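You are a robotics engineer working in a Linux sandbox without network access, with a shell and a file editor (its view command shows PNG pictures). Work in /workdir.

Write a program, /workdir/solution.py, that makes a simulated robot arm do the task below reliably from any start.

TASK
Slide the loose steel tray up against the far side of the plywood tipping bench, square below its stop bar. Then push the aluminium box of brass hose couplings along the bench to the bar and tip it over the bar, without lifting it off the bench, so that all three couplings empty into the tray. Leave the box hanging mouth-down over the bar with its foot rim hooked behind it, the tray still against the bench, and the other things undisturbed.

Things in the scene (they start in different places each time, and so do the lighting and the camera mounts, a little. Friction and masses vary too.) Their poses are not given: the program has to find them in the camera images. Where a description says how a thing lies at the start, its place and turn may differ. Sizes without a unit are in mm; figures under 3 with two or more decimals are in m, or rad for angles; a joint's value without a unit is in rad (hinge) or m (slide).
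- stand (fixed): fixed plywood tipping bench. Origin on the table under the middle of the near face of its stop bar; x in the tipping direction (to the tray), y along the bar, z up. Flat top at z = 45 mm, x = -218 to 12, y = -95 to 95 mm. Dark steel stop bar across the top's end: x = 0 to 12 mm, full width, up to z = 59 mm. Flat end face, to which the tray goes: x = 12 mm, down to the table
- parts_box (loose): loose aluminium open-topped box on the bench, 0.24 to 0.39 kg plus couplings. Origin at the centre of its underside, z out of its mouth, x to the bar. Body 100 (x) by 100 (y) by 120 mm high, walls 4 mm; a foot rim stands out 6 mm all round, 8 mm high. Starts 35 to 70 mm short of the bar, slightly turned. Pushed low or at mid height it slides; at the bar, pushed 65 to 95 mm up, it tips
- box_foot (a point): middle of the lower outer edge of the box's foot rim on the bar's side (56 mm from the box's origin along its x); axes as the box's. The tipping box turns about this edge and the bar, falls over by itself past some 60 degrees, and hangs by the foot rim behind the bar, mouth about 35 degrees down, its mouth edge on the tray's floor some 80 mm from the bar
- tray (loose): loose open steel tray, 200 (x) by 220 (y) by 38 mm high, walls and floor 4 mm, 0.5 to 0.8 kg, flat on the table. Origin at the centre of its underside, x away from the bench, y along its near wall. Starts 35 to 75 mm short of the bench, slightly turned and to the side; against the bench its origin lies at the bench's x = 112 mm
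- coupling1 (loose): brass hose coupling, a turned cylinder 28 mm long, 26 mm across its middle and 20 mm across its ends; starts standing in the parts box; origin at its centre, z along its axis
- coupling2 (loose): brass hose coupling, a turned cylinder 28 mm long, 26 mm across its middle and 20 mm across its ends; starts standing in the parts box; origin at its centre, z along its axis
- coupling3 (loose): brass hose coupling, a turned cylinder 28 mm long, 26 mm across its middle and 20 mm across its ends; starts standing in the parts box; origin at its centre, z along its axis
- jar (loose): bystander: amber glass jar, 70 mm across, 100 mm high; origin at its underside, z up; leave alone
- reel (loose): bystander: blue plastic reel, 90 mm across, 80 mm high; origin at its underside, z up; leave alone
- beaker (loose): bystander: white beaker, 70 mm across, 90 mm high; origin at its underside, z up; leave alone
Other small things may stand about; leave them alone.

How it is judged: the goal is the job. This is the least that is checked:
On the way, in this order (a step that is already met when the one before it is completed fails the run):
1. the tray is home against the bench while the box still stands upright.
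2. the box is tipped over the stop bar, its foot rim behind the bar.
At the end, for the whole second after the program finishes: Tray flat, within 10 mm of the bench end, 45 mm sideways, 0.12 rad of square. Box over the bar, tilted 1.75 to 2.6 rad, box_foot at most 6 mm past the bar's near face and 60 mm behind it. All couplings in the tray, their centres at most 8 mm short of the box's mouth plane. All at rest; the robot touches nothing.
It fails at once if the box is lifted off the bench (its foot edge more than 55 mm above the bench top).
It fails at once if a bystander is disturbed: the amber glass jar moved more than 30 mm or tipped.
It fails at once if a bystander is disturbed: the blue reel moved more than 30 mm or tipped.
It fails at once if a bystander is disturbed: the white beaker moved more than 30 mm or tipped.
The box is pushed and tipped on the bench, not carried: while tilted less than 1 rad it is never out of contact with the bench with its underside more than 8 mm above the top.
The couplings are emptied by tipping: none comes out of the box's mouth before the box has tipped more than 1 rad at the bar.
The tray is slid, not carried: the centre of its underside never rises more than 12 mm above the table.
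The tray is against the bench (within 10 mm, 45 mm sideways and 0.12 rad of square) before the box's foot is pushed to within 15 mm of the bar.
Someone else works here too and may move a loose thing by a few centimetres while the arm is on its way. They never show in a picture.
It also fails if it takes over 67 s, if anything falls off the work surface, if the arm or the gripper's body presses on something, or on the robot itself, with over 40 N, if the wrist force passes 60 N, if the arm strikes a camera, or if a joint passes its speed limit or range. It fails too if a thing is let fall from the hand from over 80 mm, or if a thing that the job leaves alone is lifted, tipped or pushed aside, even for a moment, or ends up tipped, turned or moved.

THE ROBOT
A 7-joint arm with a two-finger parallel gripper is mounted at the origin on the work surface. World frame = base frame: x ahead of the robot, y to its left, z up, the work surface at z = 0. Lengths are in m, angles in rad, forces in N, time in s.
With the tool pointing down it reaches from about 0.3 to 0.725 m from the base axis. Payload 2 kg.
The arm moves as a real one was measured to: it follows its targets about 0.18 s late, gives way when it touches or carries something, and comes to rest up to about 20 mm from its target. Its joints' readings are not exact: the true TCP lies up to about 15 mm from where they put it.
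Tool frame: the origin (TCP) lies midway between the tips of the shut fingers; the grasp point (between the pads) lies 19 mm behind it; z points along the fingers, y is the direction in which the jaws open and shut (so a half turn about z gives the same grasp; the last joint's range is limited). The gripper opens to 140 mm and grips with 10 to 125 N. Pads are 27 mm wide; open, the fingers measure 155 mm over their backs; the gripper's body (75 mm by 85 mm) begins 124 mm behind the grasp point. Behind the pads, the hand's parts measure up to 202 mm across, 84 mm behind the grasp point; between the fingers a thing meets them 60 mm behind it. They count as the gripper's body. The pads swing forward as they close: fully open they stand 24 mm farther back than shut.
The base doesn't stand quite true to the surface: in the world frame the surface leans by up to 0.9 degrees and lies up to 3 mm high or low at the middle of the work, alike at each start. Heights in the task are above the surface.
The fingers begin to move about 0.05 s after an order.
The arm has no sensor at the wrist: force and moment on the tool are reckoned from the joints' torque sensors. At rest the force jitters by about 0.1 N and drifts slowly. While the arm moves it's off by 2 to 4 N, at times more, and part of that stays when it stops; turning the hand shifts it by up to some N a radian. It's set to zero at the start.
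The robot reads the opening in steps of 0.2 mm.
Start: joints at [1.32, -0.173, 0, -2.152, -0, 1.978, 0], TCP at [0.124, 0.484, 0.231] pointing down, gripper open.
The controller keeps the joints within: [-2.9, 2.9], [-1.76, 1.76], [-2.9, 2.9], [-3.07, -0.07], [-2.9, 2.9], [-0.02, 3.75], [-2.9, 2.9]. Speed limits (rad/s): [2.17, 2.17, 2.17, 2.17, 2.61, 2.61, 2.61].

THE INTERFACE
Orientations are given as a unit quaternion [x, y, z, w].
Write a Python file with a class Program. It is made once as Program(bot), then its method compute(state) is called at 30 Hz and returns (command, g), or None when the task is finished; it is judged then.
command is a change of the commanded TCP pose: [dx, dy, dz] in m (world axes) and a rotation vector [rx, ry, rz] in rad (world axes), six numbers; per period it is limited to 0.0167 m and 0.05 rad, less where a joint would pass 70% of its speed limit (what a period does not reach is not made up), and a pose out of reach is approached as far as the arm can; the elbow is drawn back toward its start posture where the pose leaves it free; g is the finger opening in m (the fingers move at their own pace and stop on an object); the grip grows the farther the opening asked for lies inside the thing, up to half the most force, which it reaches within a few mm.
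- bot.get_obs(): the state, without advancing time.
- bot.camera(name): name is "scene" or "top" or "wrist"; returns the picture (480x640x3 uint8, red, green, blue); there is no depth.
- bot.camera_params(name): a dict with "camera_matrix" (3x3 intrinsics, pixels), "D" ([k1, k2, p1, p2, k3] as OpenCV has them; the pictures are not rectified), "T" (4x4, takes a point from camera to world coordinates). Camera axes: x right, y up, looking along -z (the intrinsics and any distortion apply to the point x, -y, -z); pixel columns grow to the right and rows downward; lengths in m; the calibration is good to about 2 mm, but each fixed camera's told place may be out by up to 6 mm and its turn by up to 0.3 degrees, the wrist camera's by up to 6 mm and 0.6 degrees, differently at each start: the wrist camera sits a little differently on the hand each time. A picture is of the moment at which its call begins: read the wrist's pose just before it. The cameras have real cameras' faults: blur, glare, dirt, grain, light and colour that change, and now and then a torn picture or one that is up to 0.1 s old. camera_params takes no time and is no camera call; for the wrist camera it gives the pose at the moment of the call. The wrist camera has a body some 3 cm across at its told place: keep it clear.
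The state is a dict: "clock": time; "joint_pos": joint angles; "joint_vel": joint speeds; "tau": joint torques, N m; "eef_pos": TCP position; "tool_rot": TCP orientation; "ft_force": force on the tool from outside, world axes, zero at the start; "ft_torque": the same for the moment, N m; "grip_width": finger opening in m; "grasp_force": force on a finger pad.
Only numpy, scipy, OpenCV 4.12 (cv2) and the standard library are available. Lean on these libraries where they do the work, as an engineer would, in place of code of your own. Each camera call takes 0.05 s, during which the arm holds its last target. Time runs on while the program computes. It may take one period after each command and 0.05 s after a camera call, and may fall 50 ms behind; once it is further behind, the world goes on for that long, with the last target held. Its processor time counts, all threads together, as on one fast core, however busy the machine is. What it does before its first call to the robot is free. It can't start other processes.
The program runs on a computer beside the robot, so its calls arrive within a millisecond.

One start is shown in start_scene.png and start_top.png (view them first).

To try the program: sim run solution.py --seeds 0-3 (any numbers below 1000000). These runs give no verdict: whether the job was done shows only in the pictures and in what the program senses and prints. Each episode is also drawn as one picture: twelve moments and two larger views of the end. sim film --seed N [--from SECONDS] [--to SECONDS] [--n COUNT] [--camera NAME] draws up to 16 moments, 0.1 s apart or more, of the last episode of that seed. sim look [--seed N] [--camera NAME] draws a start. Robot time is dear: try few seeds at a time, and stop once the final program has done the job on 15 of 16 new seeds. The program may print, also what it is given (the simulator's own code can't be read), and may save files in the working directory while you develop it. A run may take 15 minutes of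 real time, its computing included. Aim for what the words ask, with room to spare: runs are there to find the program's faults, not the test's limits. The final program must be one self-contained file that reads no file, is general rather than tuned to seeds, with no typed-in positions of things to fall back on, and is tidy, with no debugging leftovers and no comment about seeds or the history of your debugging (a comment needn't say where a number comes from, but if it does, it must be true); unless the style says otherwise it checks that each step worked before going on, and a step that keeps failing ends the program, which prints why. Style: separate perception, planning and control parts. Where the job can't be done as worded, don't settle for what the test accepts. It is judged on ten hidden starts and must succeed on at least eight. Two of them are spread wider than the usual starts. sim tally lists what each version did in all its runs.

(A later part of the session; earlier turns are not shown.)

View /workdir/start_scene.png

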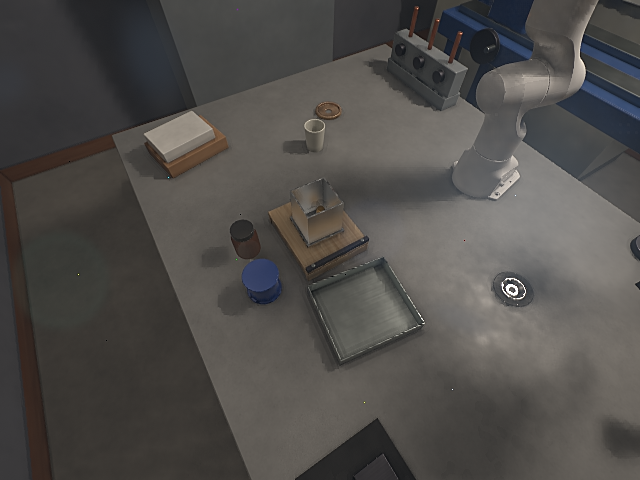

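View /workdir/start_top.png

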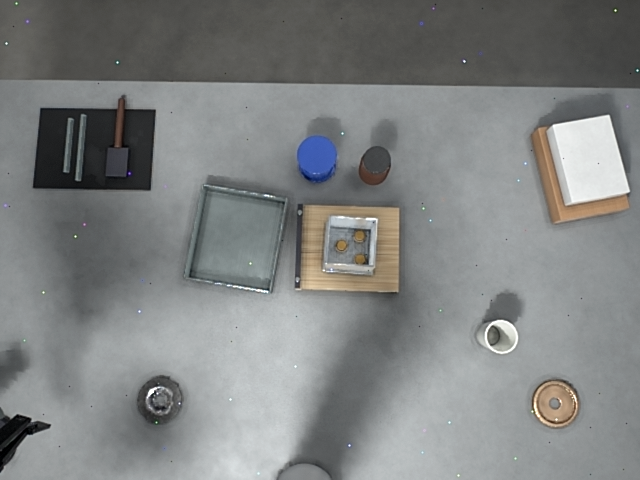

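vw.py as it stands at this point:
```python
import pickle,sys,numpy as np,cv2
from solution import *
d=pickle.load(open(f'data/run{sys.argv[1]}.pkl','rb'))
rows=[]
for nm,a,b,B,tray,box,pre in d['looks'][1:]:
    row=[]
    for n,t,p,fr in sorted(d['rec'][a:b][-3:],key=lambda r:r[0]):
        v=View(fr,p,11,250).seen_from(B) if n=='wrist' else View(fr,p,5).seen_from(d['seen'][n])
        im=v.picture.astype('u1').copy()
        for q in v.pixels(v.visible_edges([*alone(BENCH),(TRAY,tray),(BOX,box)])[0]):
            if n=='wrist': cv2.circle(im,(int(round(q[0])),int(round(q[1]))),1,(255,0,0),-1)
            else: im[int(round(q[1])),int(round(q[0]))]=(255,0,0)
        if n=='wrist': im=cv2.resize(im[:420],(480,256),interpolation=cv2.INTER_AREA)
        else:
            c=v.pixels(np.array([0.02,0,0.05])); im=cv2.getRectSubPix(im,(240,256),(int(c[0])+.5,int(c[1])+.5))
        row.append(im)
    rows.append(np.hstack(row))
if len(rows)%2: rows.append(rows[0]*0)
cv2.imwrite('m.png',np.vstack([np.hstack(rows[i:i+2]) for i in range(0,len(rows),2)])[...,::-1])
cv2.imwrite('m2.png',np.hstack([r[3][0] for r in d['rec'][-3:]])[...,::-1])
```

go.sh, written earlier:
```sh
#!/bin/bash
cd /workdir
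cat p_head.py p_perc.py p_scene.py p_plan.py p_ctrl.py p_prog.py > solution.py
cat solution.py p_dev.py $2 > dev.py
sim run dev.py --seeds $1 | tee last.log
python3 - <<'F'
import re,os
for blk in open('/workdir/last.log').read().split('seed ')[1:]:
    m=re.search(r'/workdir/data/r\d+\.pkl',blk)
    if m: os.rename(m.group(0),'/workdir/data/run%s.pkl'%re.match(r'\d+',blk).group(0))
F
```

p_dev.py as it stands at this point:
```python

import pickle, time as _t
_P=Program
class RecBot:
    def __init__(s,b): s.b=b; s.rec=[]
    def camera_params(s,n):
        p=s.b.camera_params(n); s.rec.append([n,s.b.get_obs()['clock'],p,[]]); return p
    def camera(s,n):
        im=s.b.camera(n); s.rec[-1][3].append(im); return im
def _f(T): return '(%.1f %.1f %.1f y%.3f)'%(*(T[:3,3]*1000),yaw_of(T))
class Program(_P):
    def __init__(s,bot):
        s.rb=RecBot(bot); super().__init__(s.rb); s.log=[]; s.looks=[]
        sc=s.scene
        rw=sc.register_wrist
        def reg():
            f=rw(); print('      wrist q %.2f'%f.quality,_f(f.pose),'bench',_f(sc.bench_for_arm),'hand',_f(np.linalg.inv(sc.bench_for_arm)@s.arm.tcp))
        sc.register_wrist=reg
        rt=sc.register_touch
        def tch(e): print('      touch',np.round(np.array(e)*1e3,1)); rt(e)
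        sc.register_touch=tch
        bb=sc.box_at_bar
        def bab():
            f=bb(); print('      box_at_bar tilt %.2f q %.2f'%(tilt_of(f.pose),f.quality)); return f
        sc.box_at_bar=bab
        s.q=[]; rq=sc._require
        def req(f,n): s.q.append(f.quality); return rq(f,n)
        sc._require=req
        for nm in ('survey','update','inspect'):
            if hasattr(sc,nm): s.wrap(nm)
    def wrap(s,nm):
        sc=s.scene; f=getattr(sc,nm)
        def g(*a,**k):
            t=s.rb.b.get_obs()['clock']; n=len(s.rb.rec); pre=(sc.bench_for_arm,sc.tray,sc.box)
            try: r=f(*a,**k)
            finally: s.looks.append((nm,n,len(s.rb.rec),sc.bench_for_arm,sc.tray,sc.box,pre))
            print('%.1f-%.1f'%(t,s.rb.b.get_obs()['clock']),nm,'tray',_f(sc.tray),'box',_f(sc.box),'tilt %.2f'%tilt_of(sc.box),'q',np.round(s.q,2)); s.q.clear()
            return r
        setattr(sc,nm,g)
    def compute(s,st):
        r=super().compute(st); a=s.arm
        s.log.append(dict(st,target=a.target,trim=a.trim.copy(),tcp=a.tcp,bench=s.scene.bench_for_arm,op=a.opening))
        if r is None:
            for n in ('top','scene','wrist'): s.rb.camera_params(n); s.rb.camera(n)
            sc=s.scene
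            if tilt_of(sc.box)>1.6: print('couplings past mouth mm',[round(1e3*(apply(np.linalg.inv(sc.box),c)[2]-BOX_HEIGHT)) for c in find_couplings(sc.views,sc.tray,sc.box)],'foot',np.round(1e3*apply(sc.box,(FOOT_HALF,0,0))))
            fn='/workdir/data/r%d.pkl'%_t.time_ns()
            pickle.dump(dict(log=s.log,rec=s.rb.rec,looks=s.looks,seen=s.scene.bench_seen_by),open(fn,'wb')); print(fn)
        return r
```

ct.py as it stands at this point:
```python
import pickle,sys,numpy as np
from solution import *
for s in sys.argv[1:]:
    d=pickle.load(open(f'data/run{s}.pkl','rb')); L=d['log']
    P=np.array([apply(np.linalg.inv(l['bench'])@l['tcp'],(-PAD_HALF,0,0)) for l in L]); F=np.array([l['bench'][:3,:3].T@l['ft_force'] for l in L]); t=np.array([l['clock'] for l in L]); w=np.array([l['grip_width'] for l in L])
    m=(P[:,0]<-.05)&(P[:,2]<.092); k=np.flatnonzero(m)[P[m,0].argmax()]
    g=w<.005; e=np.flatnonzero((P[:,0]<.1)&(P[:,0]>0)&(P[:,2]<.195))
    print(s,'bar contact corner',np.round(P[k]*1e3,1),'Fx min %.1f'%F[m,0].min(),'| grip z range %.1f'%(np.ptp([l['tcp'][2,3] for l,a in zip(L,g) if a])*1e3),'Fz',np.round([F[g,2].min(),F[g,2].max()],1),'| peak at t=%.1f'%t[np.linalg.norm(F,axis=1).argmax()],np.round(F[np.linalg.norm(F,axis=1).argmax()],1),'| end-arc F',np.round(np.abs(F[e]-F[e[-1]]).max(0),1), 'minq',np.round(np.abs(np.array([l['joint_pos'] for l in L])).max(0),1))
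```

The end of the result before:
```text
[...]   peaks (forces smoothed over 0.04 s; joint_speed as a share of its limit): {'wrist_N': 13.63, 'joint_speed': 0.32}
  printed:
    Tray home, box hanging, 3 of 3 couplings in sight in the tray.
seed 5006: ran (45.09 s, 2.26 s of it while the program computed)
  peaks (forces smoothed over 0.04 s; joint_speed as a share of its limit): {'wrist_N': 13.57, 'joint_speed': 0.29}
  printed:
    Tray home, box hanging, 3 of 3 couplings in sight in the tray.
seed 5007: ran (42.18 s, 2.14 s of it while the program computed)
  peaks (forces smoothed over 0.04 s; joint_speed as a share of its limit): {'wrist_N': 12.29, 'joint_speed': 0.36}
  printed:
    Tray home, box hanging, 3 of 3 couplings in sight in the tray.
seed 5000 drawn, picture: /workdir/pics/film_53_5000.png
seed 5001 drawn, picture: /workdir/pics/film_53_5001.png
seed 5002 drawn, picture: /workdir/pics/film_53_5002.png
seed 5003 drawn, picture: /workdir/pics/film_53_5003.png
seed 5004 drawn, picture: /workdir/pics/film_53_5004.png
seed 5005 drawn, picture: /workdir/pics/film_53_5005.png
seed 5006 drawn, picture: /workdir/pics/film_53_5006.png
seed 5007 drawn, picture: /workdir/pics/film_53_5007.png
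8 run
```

```bash
cd /workdir; cat > ends.py <<'E'
import sys,glob,cv2,numpy as np,subprocess
rows=[]
for s in sys.argv[1:]:
    f=cv2.imread(glob.glob(f'pics/film_*_{s}.png')[0]); top=f[675:,600:][70:370,60:500]
    p=subprocess.run(['sim','film','--seed',s,'--from','40.5','--n','1','--camera','scene'],capture_output=True,text=True).stdout.split()[-1]
    g=cv2.imread(p); g=cv2.resize(g,(1000,int(1000*g.shape[0]/g.shape[1])),interpolation=cv2.INTER_CUBIC) if g.shape[1]<1000 else g
    a=cv2.resize(f[450:675,900:][50:200,60:240],(360,300),interpolation=cv2.INTER_CUBIC)
    b=cv2.resize(f[:225,:300][50:200,60:240],(160,133)); b=np.vstack([b,np.zeros((167,160,3),'u1')]); cv2.putText(b,s,(5,170),0,1,(255,255,255),2)
    rows.append(np.hstack([b,a,top]))
print(g.shape)
cv2.imwrite('m.png',np.vstack([np.hstack(rows[i:i+2]) for i in range(0,len(rows),2)]))
E
sed -i '/subprocess.run/d;/g=cv2.imread(p)/d;/print(g.shape)/d' ends.py; python3 ends.py $(seq 5000 5007)
```

View /workdir/m.png

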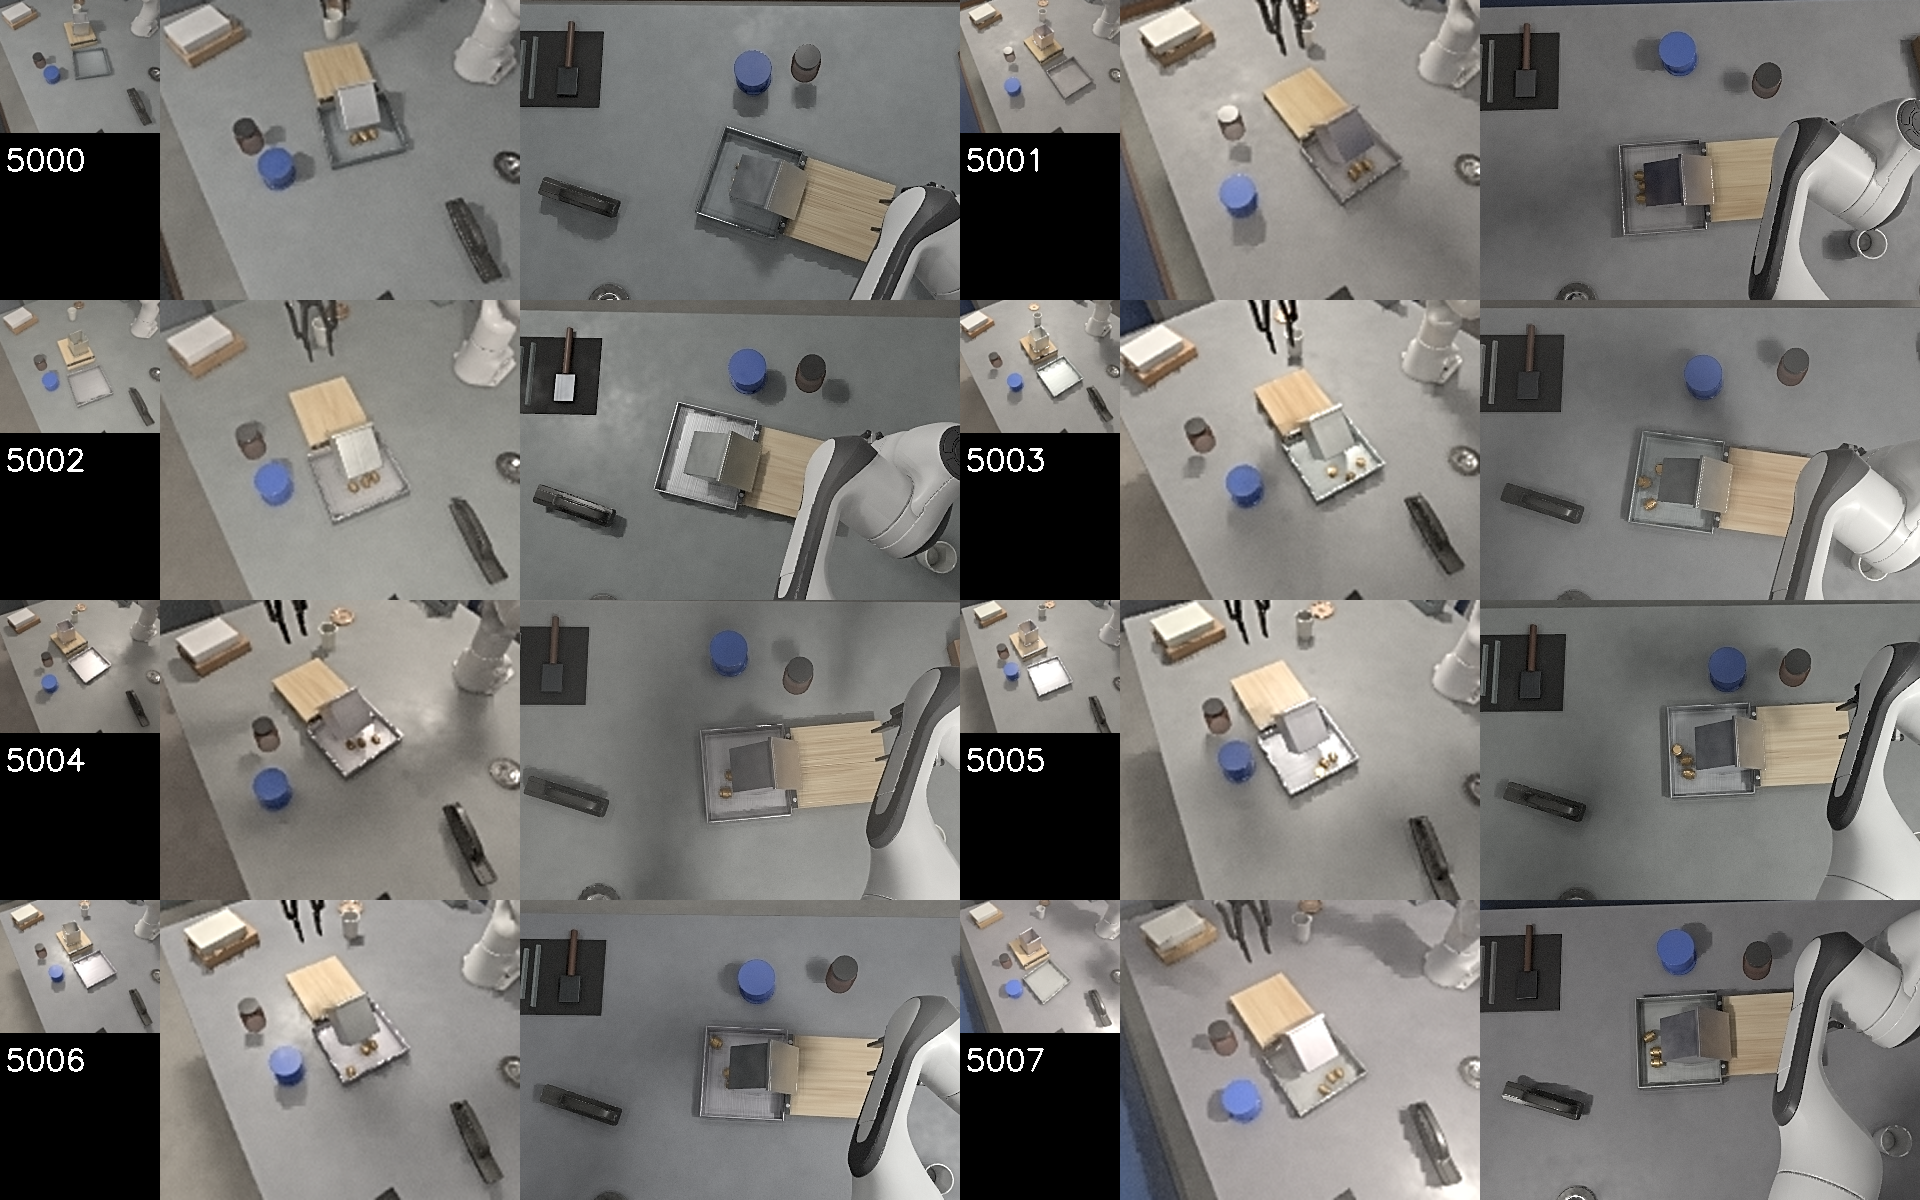

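```bash
cd /workdir; sim run solution.py --seeds 5008-5015 | grep -v drawn; python3 ends.py $(seq 5008 5015)
```

View /workdir/m.png

```text
seed 5008: ran (42.19 s, 1.93 s of it while the program computed)
  peaks (forces smoothed over 0.04 s; joint_speed as a share of its limit): {'wrist_N': 14.23, 'joint_speed': 0.32}
  printed:
    Tray home, box hanging, 3 of 3 couplings in sight in the tray.
seed 5009: ran (43.03 s, 2.13 s of it while the program computed)
  peaks (forces smoothed over 0.04 s; joint_speed as a share of its limit): {'wrist_N': 13.49, 'joint_speed': 0.45}
  printed:
    Tray home, box hanging, 3 of 3 couplings in sight in the tray.
seed 5010: ran (45.94 s, 2.98 s of it while the program computed)
  peaks (forces smoothed over 0.04 s; joint_speed as a share of its limit): {'wrist_N': 13.48, 'joint_speed': 0.34}
  printed:
    Tray home, box hanging, 3 of 3 couplings in sight in the tray.
seed 5011: ran (62.23 s, 2.83 s of it while the program computed)
  peaks (forces smoothed over 0.04 s; joint_speed as a share of its limit): {'wrist_N': 14.73, 'joint_speed': 0.51}
  printed:
    Tray home, box hanging, 3 of 3 couplings in sight in the tray.
seed 5012: ran (42.07 s, 1.77 s of it while the program computed)
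  peaks (forces smoothed over 0.04 s; joint_speed as a share of its limit): {'wrist_N': 11.91, 'joint_speed': 0.29}
  printed:
    Tray home, box hanging, 3 of 3 couplings in sight in the tray.
seed 5013: ran (43.31 s, 1.77 s of it while the program computed)
  peaks (forces smoothed over 0.04 s; joint_speed as a share of its limit): {'wrist_N': 11.9, 'joint_speed': 0.6}
  printed:
    Tray home, box hanging, 3 of 3 couplings in sight in the tray.
seed 5014: ran (42.79 s, 1.96 s of it while the program computed)
  peaks (forces smoothed over 0.04 s; joint_speed as a share of its limit): {'wrist_N': 11.95, 'joint_speed': 0.33}
  printed:
    Tray home, box hanging, 2 of 3 couplings in sight in the tray.
seed 5015: ran (42.92 s, 2.02 s of it while the program computed)
  peaks (forces smoothed over 0.04 s; joint_speed as a share of its limit): {'wrist_N': 12.65, 'joint_speed': 0.3}
  printed:
    Tray home, box hanging, 3 of 3 couplings in sight in the tray.
8 run
```

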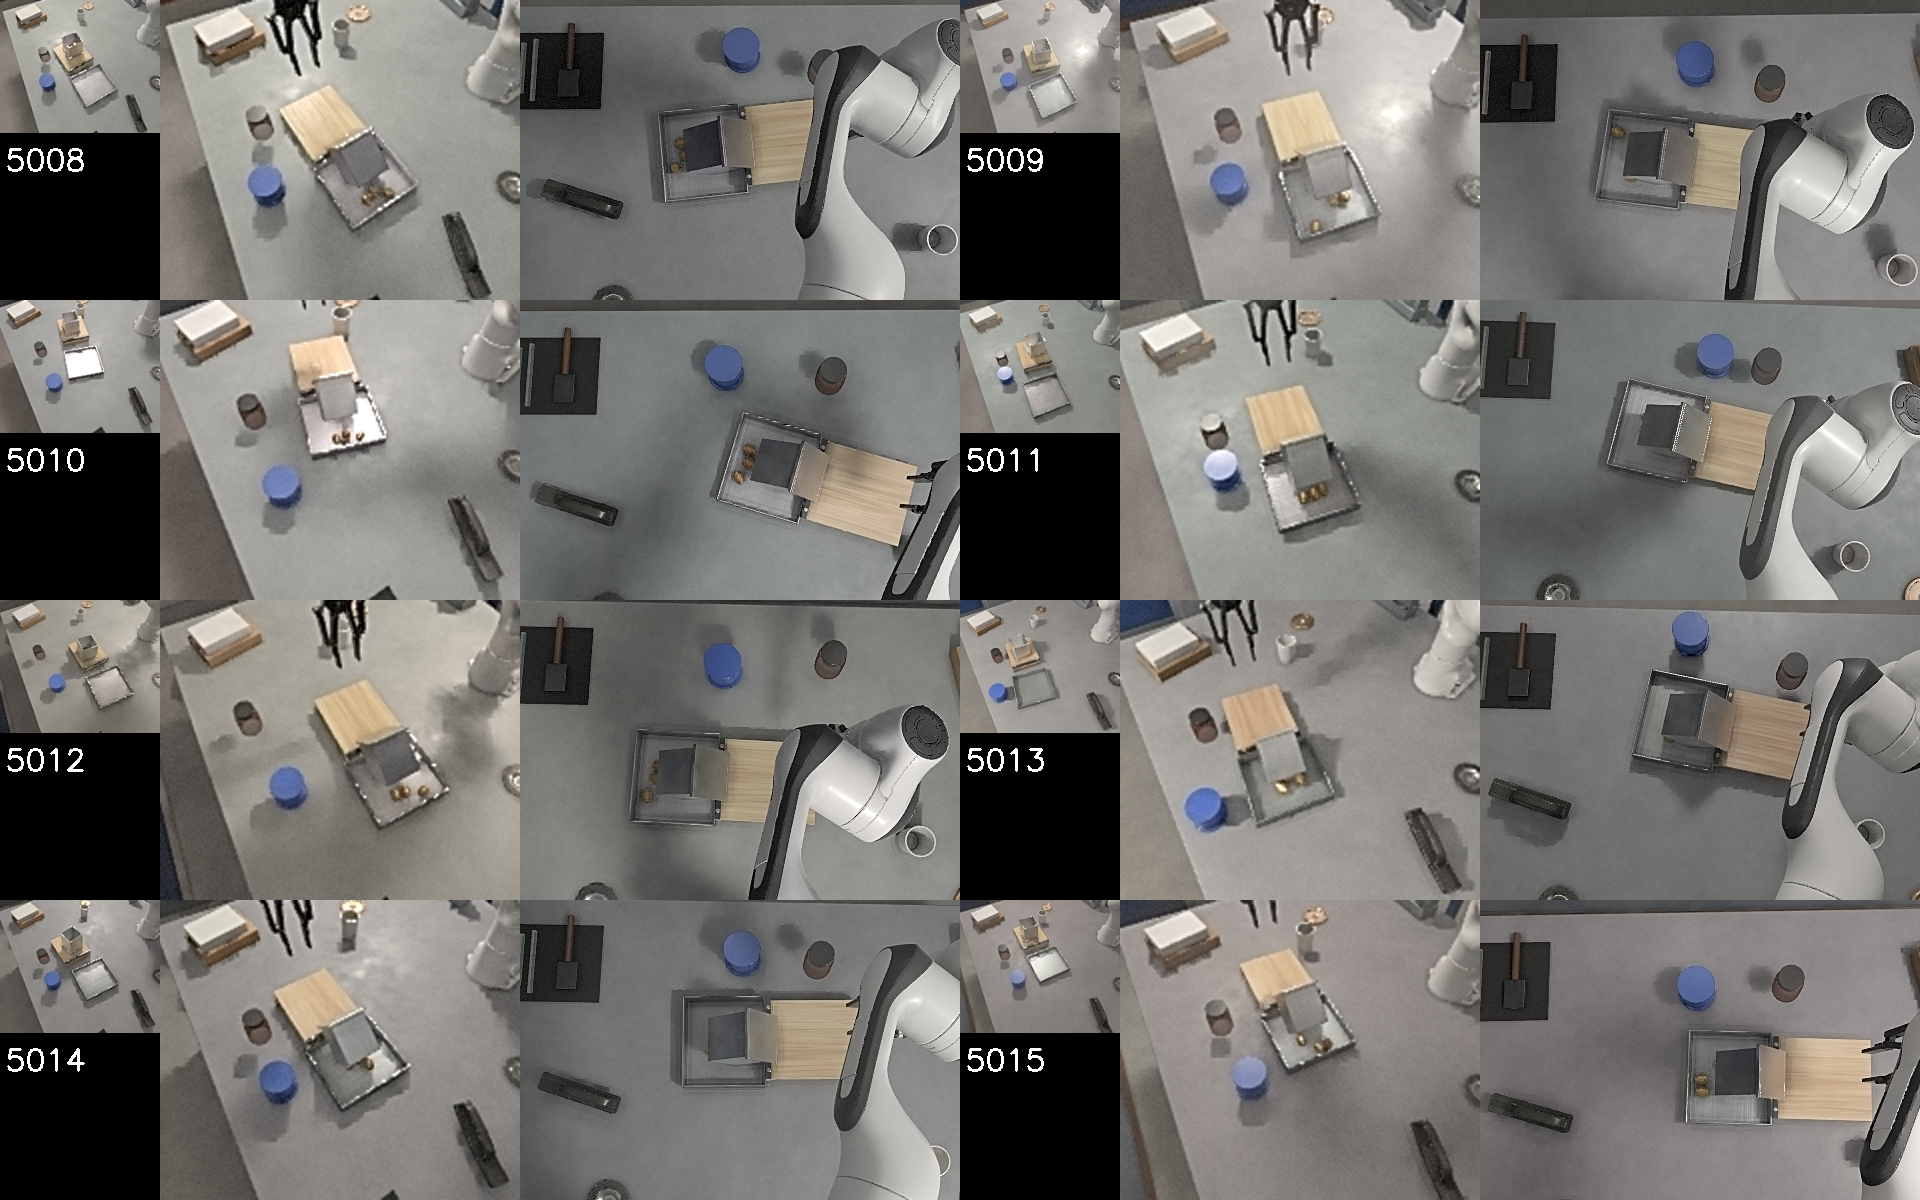

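```bash
cd /workdir; ls pics/*5011*; sim film --seed 5014 --from 42.5 --n 1 --camera scene;  sim film --seed 5011 --from 0 --to 45 --n 16 --camera top
```

```text
pics/film_61_5011.png
picture: /workdir/pics/part_1_5014.png
picture: /workdir/pics/part_2_5011.png
```

View /workdir/pics/part_1_5014.png

View /workdir/pics/part_2_5011.png

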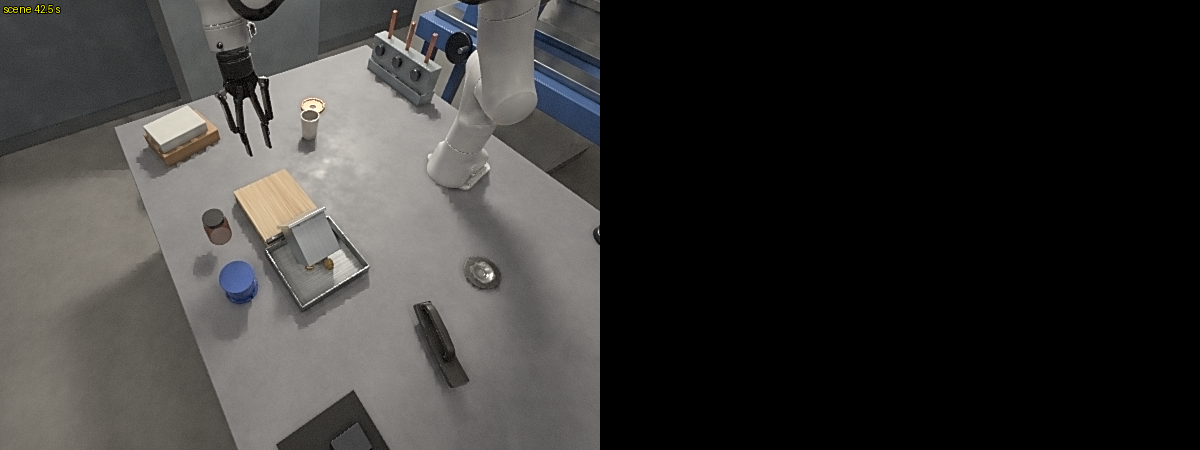

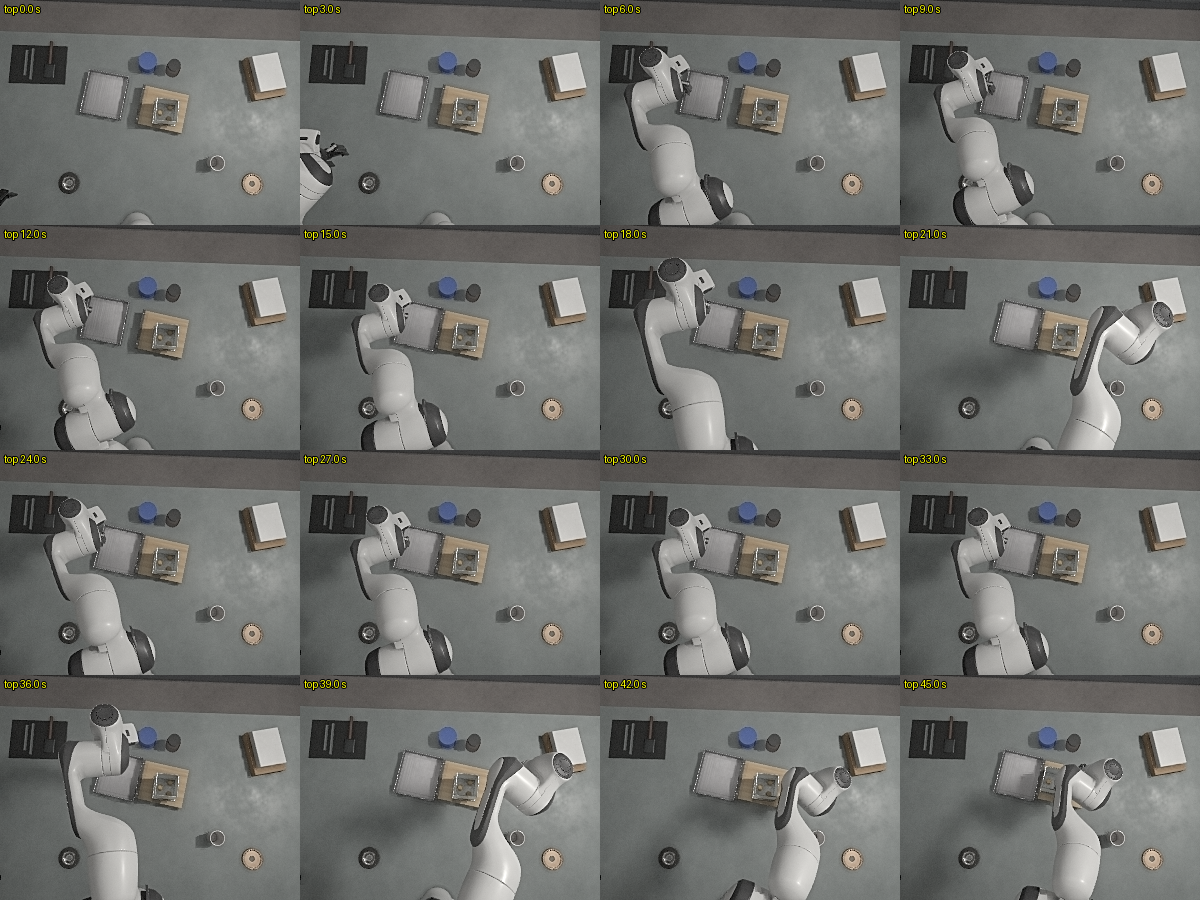

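```bash
cd /workdir; python3 - <<'E'
s=open('p_dev.py').read()
s=s.replace("f=rw(); print('      wrist q %.2f'%f.quality,_f(f.pose),","rw(); print('      wrist',")
s=s.replace("s.rec[-1][3].append(im)","s.rec[-1][3][:]=[im]")
open('p_dev.py','w').write(s)
E
cat > x_peek.py <<'E'

_j=_P._job
def _j2(self):
    yield from _j(self)
    if self.arm.state['clock']>55: return
    y=self.scene.box[1,3]
    P=lambda x,z,l: pose(x,y,z,0,l)@POINT_DOWN
    yield from self.arm.move([self.scene.bench_for_arm@p for p in (pusher((0,0,.27)),pose(.15,0,.27,-np.pi/2)@POINT_DOWN,P(.26,.2,.3),P(.25,.07,.95))],.25,40)
    yield from self.arm.settle()
_P._job=_j2
E
./go.sh 5011,5014 x_peek.py; python3 -c "
import pickle,cv2,numpy as np
cv2.imwrite('m2.png',np.hstack([pickle.load(open(f'data/run{s}.pkl','rb'))['rec'][-1][3][0] for s in (5011,5014)])[...,::-1])"; python3 vw.py 5011
```

View /workdir/pics/part_1_5014.png

```text
seed 5011: ran (61.86 s, 2.17 s of it while the program computed)
  peaks (forces smoothed over 0.04 s; joint_speed as a share of its limit): {'wrist_N': 12.24, 'joint_speed': 0.51}
  printed:
    0.0-1.1 survey tray (189.0 -12.0 0.0 y0.028) box (-120.0 20.0 45.0 y0.104) tilt 0.00 q []
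    5.1-5.4 update tray (188.5 -12.5 0.0 y0.028) box (-119.5 20.0 45.0 y0.100) tilt 0.00 q [0.7  0.46]
          wrist bench (585.8 -8.2 8.5 y1.365) hand (286.4 5.7 71.1 y1.618)
    10.8-11.1 update tray (187.0 -12.5 0.0 y0.032) box (-119.5 20.0 45.0 y0.100) tilt 0.00 q [0.71 0.45]
          touch [1.3 0.  1.1]
    20.0-20.3 update tray (121.0 1.0 0.0 y-0.004) box (-119.5 20.0 45.0 y0.100) tilt 0.00 q [0.56 0.37]
          wrist bench (586.1 -6.9 9.6 y1.365) hand (-211.7 8.7 220.1 y0.089)
    24.2-24.5 update tray (114.5 1.0 0.0 y0.000) box (-119.5 20.0 45.0 y0.100) tilt 0.00 q [0.68 0.36]
          wrist bench (588.4 -7.9 18.6 y1.361) hand (217.2 3.5 70.6 y1.574)
    29.9-30.2 update tray (114.5 1.5 0.0 y-0.004) box (-119.5 20.0 45.0 y0.100) tilt 0.00 q [0.68 0.32]
          touch [-0.3  0.  -9.8]
    37.9-38.2 update tray (115.5 1.5 0.0 y-0.020) box (-119.5 19.5 45.0 y0.100) tilt 0.00 q [0.56 0.53]
          wrist bench (589.0 -17.0 5.3 y1.353) hand (-202.0 9.5 224.0 y0.098)
    41.4-41.6 update tray (115.5 1.5 0.0 y-0.020) box (-119.5 20.0 45.0 y0.100) tilt 0.00 q [0.56 0.54]
          wrist bench (589.7 -14.1 6.8 y1.361) hand (-214.3 10.7 71.4 y0.093)
    48.0-48.4 update tray (115.5 1.5 0.0 y-0.020) box (-55.0 4.0 45.0 y-0.004) tilt 0.00 q [0.49 0.53]
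          wrist bench (589.7 -14.1 6.8 y1.361) hand (-140.1 1.2 119.5 y-0.002)
          box_at_bar tilt 2.20 q 0.25
          box_at_bar tilt 2.16 q 0.60
    55.8-56.1 inspect tray (115.5 1.5 0.0 y-0.020) box (18.8 5.5 112.3 y-0.012) tilt 2.16 q [0.6  0.59]
          box_at_bar tilt 2.16 q 0.60
    60.1-60.4 inspect tray (115.5 1.5 0.0 y-0.020) box (18.8 5.5 112.3 y-0.012) tilt 2.16 q [0.6  0.59]
    Tray home, box hanging, 3 of 3 couplings in sight in the tray.
    couplings past mouth mm [66, 31, 46] foot [-12.   6.  66.]
    /workdir/data/r1799224495219373055.pkl
seed 5014: ran (49.98 s, 2.37 s of it while the program computed)
  peaks (forces smoothed over 0.04 s; joint_speed as a share of its limit): {'wrist_N': 13.54, 'joint_speed': 0.46}
  printed:
    0.0-1.5 survey tray (176.0 16.0 0.0 y-0.088) box (-96.5 17.0 45.0 y0.144) tilt 0.00 q []
    5.4-5.7 update tray (176.0 16.0 0.0 y-0.088) box (-96.5 17.0 45.0 y0.144) tilt 0.00 q [0.73 0.52]
          wrist bench (588.2 -49.6 10.5 y1.567) hand (275.7 18.0 69.4 y1.494)
    10.9-11.2 update tray (174.0 16.5 0.0 y-0.088) box (-96.5 17.0 45.0 y0.144) tilt 0.00 q [0.74 0.52]
          touch [ 1.7  0.  -2.4]
    20.0-20.3 update tray (113.5 2.5 0.0 y0.004) box (-96.5 17.0 45.0 y0.144) tilt 0.00 q [0.69 0.66]
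          wrist bench (594.1 -55.0 6.6 y1.571) hand (-180.8 7.8 220.3 y0.136)
    23.5-23.8 update tray (113.5 2.5 0.0 y0.004) box (-96.5 17.0 45.0 y0.144) tilt 0.00 q [0.75 0.66]
          wrist bench (595.2 -53.5 8.6 y1.579) hand (-190.2 6.0 70.8 y0.143)
    29.6-29.9 update tray (113.5 2.5 0.0 y0.004) box (-56.0 7.0 45.0 y0.004) tilt 0.00 q [0.72 0.64]
          wrist bench (595.2 -53.5 8.6 y1.567) hand (-139.6 0.9 117.4 y0.014)
          box_at_bar tilt 2.12 q 0.28
          box_at_bar tilt 2.20 q 0.64
    37.3-37.7 inspect tray (113.5 2.5 0.0 y0.008) box (19.0 7.5 115.0 y-0.004) tilt 2.20 q [0.64 0.71]
          box_at_bar tilt 2.20 q 0.64
    41.7-42.0 inspect tray (113.5 2.5 0.0 y0.008) box (19.5 7.0 115.0 y-0.000) tilt 2.20 q [0.64 0.71]
    Tray home, box hanging, 2 of 3 couplings in sight in the tray.
    couplings past mouth mm [34, 21] foot [-13.   7.  70.]
    /workdir/data/r1799224472145649336.pkl
seed 5011 drawn, picture: /workdir/pics/film_63_5011.png
seed 5014 drawn, picture: /workdir/pics/film_63_5014.png
2 run
```

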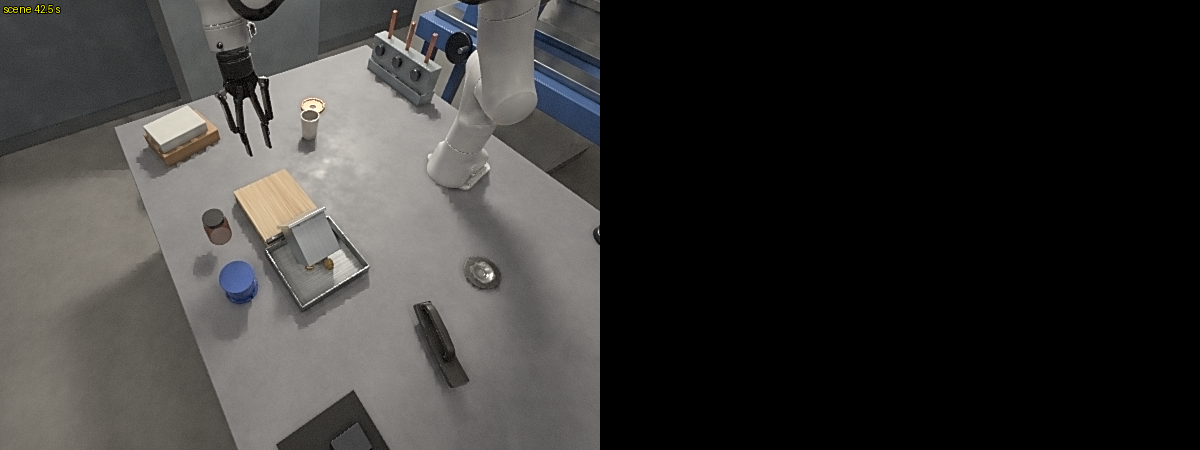

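```bash
cd /workdir; python3 -c "
import pickle,cv2,numpy as np
cv2.imwrite('m3.png',cv2.resize(pickle.load(open('data/run5014.pkl','rb'))['rec'][-1][3][0][...,::-1],None,fx=2,fy=2))"
```

View /workdir/m3.png

View /workdir/m.png

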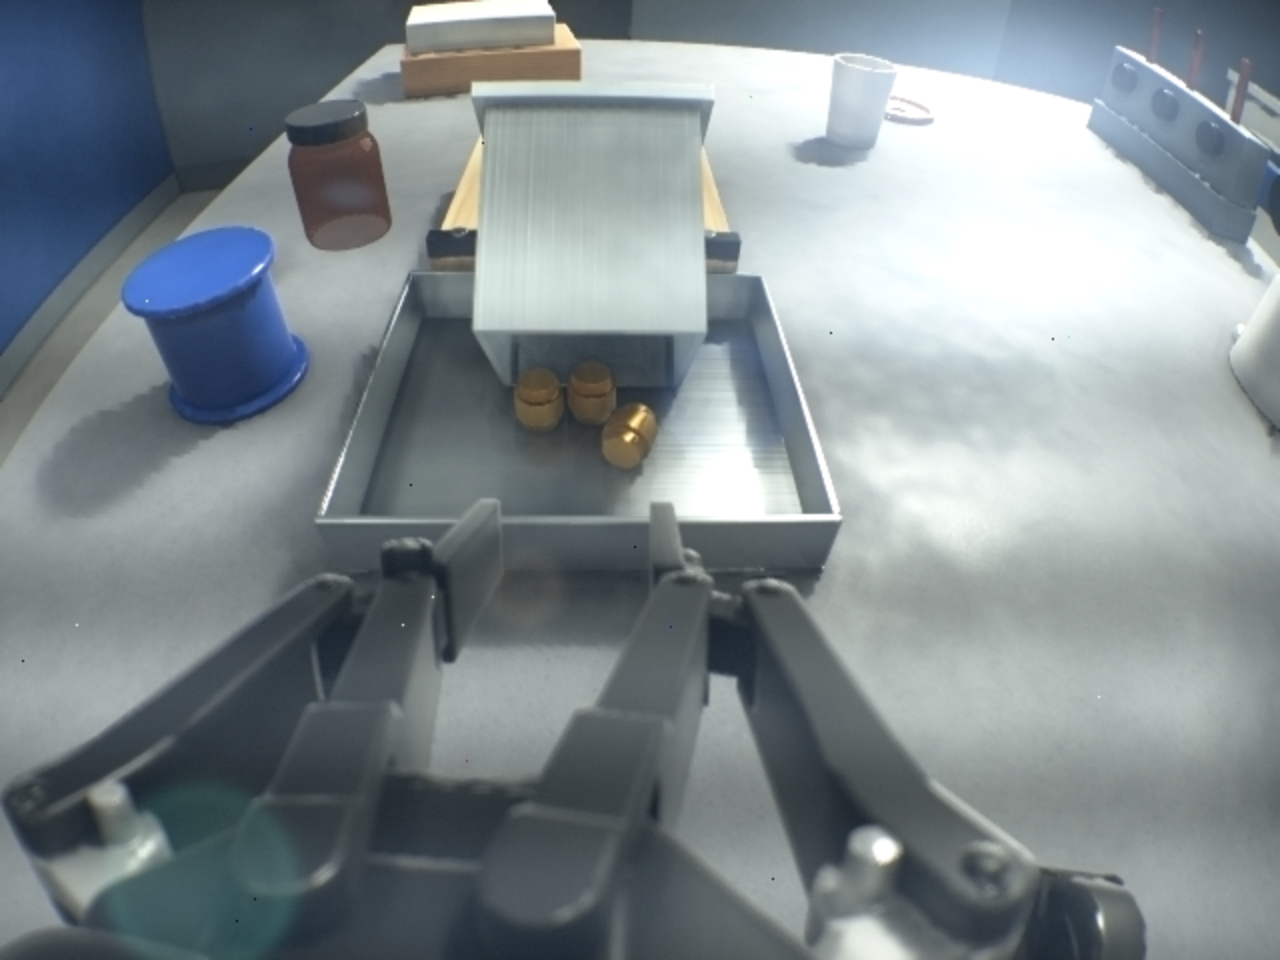

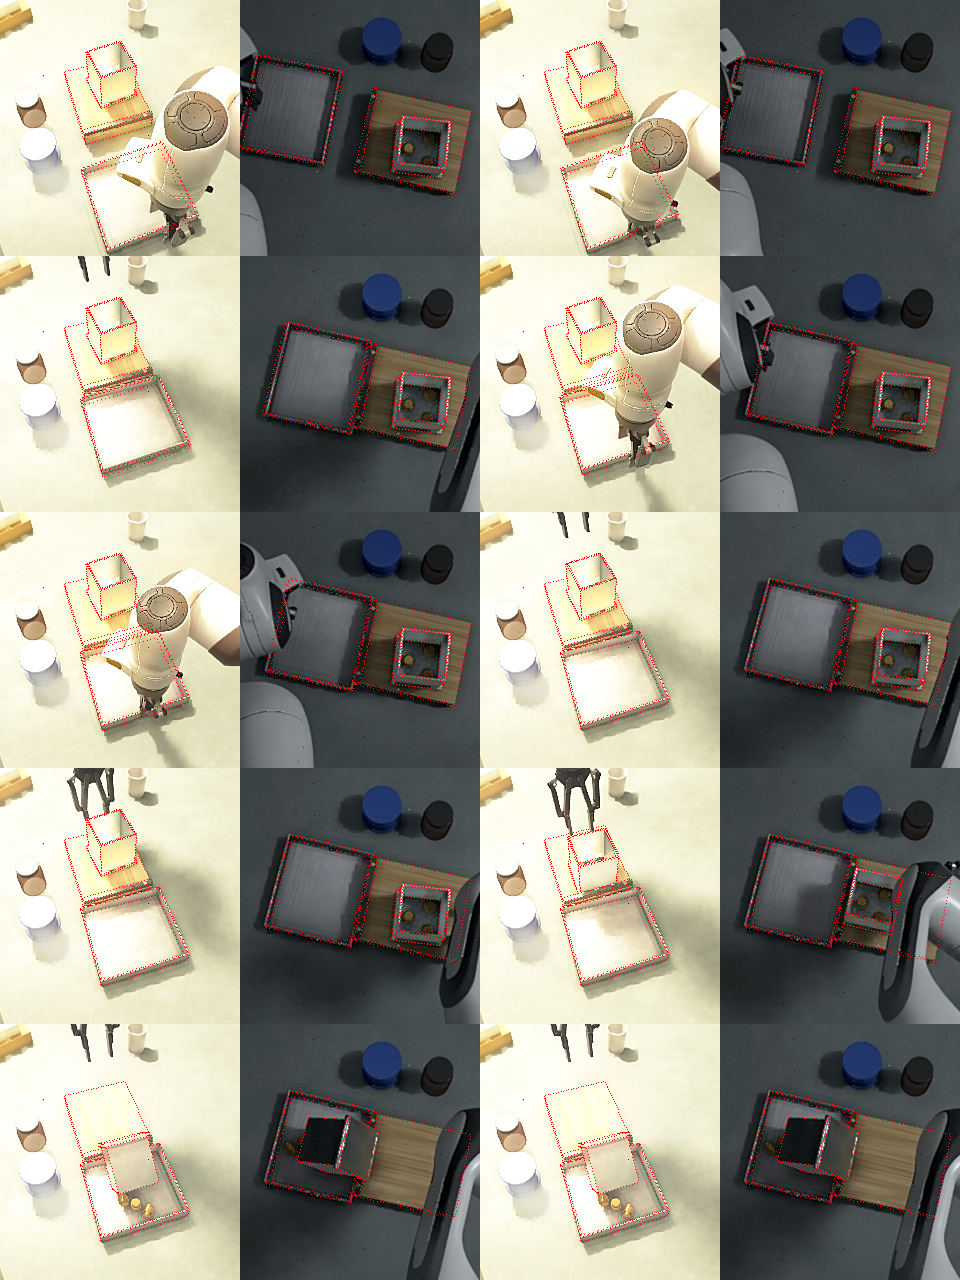

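```bash
cd /workdir; sim tally; sha256sum solution.py; md5sum solution.py; ls -la --time-style=full-iso p_*.py pics/film_53_5000.png | awk '{print $7,$9}'; grep -n "print\|open(\|seed\|pickle" solution.py; python3 - <<'E'
import ast,re
s=open('/workdir/solution.py').read()
names={n.name for n in ast.walk(ast.parse(s)) if isinstance(n,(ast.FunctionDef,ast.ClassDef))}|set(re.findall(r'\b[A-Z_]{4,}\b',s))
print('used once:',[n for n in names if len(re.findall(r'\b'+n+r'\b',s))<2], len(s.splitlines()))
E
mkdir -p dev; mv p_*.py x_*.py cap.* clr.py ct.py dev.py dist.py ends.py fin.py go.sh last.log off.py tr.py vw.py m*.png o?.png lk data dev/; ls
```

```text
version 1, cap.py: 28 runs, on seeds 0-23,115-116,140,168; peak wrist force 0 N, highest fall 0 mm, largest shift of a thing to be left alone 0 mm
version 2, dev.py: 1 runs, on seeds 3; peak wrist force 13 N, highest fall 18 mm, largest shift of a thing to be left alone 0 mm
version 3, dev.py: 4 runs, on seeds 0,7-8,21; peak wrist force 17 N, highest fall 18 mm, largest shift of a thing to be left alone 0 mm
version 4, dev.py: 4 runs, on seeds 0-1,11,14; peak wrist force 16 N, highest fall 19 mm, largest shift of a thing to be left alone 0 mm
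version 5, dev.py: 4 runs, on seeds 103,112,122,168; peak wrist force 15 N, highest fall 16 mm, largest shift of a thing to be left alone 0 mm
version 6, dev.py: 2 runs, on seeds 9,16; peak wrist force 12 N, highest fall 26 mm, largest shift of a thing to be left alone 0 mm
version 7, dev.py: 2 runs, on seeds 2,12; peak wrist force 15 N, highest fall 14 mm, largest shift of a thing to be left alone 0 mm
version 8, solution.py as it stands: 16 runs, on seeds 5000-5015; peak wrist force 15 N, highest fall 16 mm, largest shift of a thing to be left alone 0 mm
version 9, dev.py: 2 runs, on seeds 5011,5014; peak wrist force 14 N, highest fall 18 mm, largest shift of a thing to be left alone 0 mm
1b55547281ffa63aa6832ec3e656945454813dc742092e5d8610069bf0947d34  solution.py
c61c167dfd45c48521bc9a527790f076  solution.py
08:13:56.768977779 p_ctrl.py
08:32:56.945072456 p_dev.py
07:55:43.044401375 p_head.py
08:24:20.233173651 p_perc.py
08:24:20.233820894 p_plan.py
08:24:20.234056214 p_prog.py
08:24:20.233580604 p_scene.py
08:27:27.144315864 pics/film_53_5000.png
726:            print("Stopped:", failure)
741:        print(f"Tray home, box hanging, {scene.couplings_in_tray()} of {COUPLINGS} couplings "
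used once: ['MORPH_TOPHAT', 'compute', 'INTER_NEAREST'] 896
dev
pics
solution.py
start_scene.png
start_top.png
```

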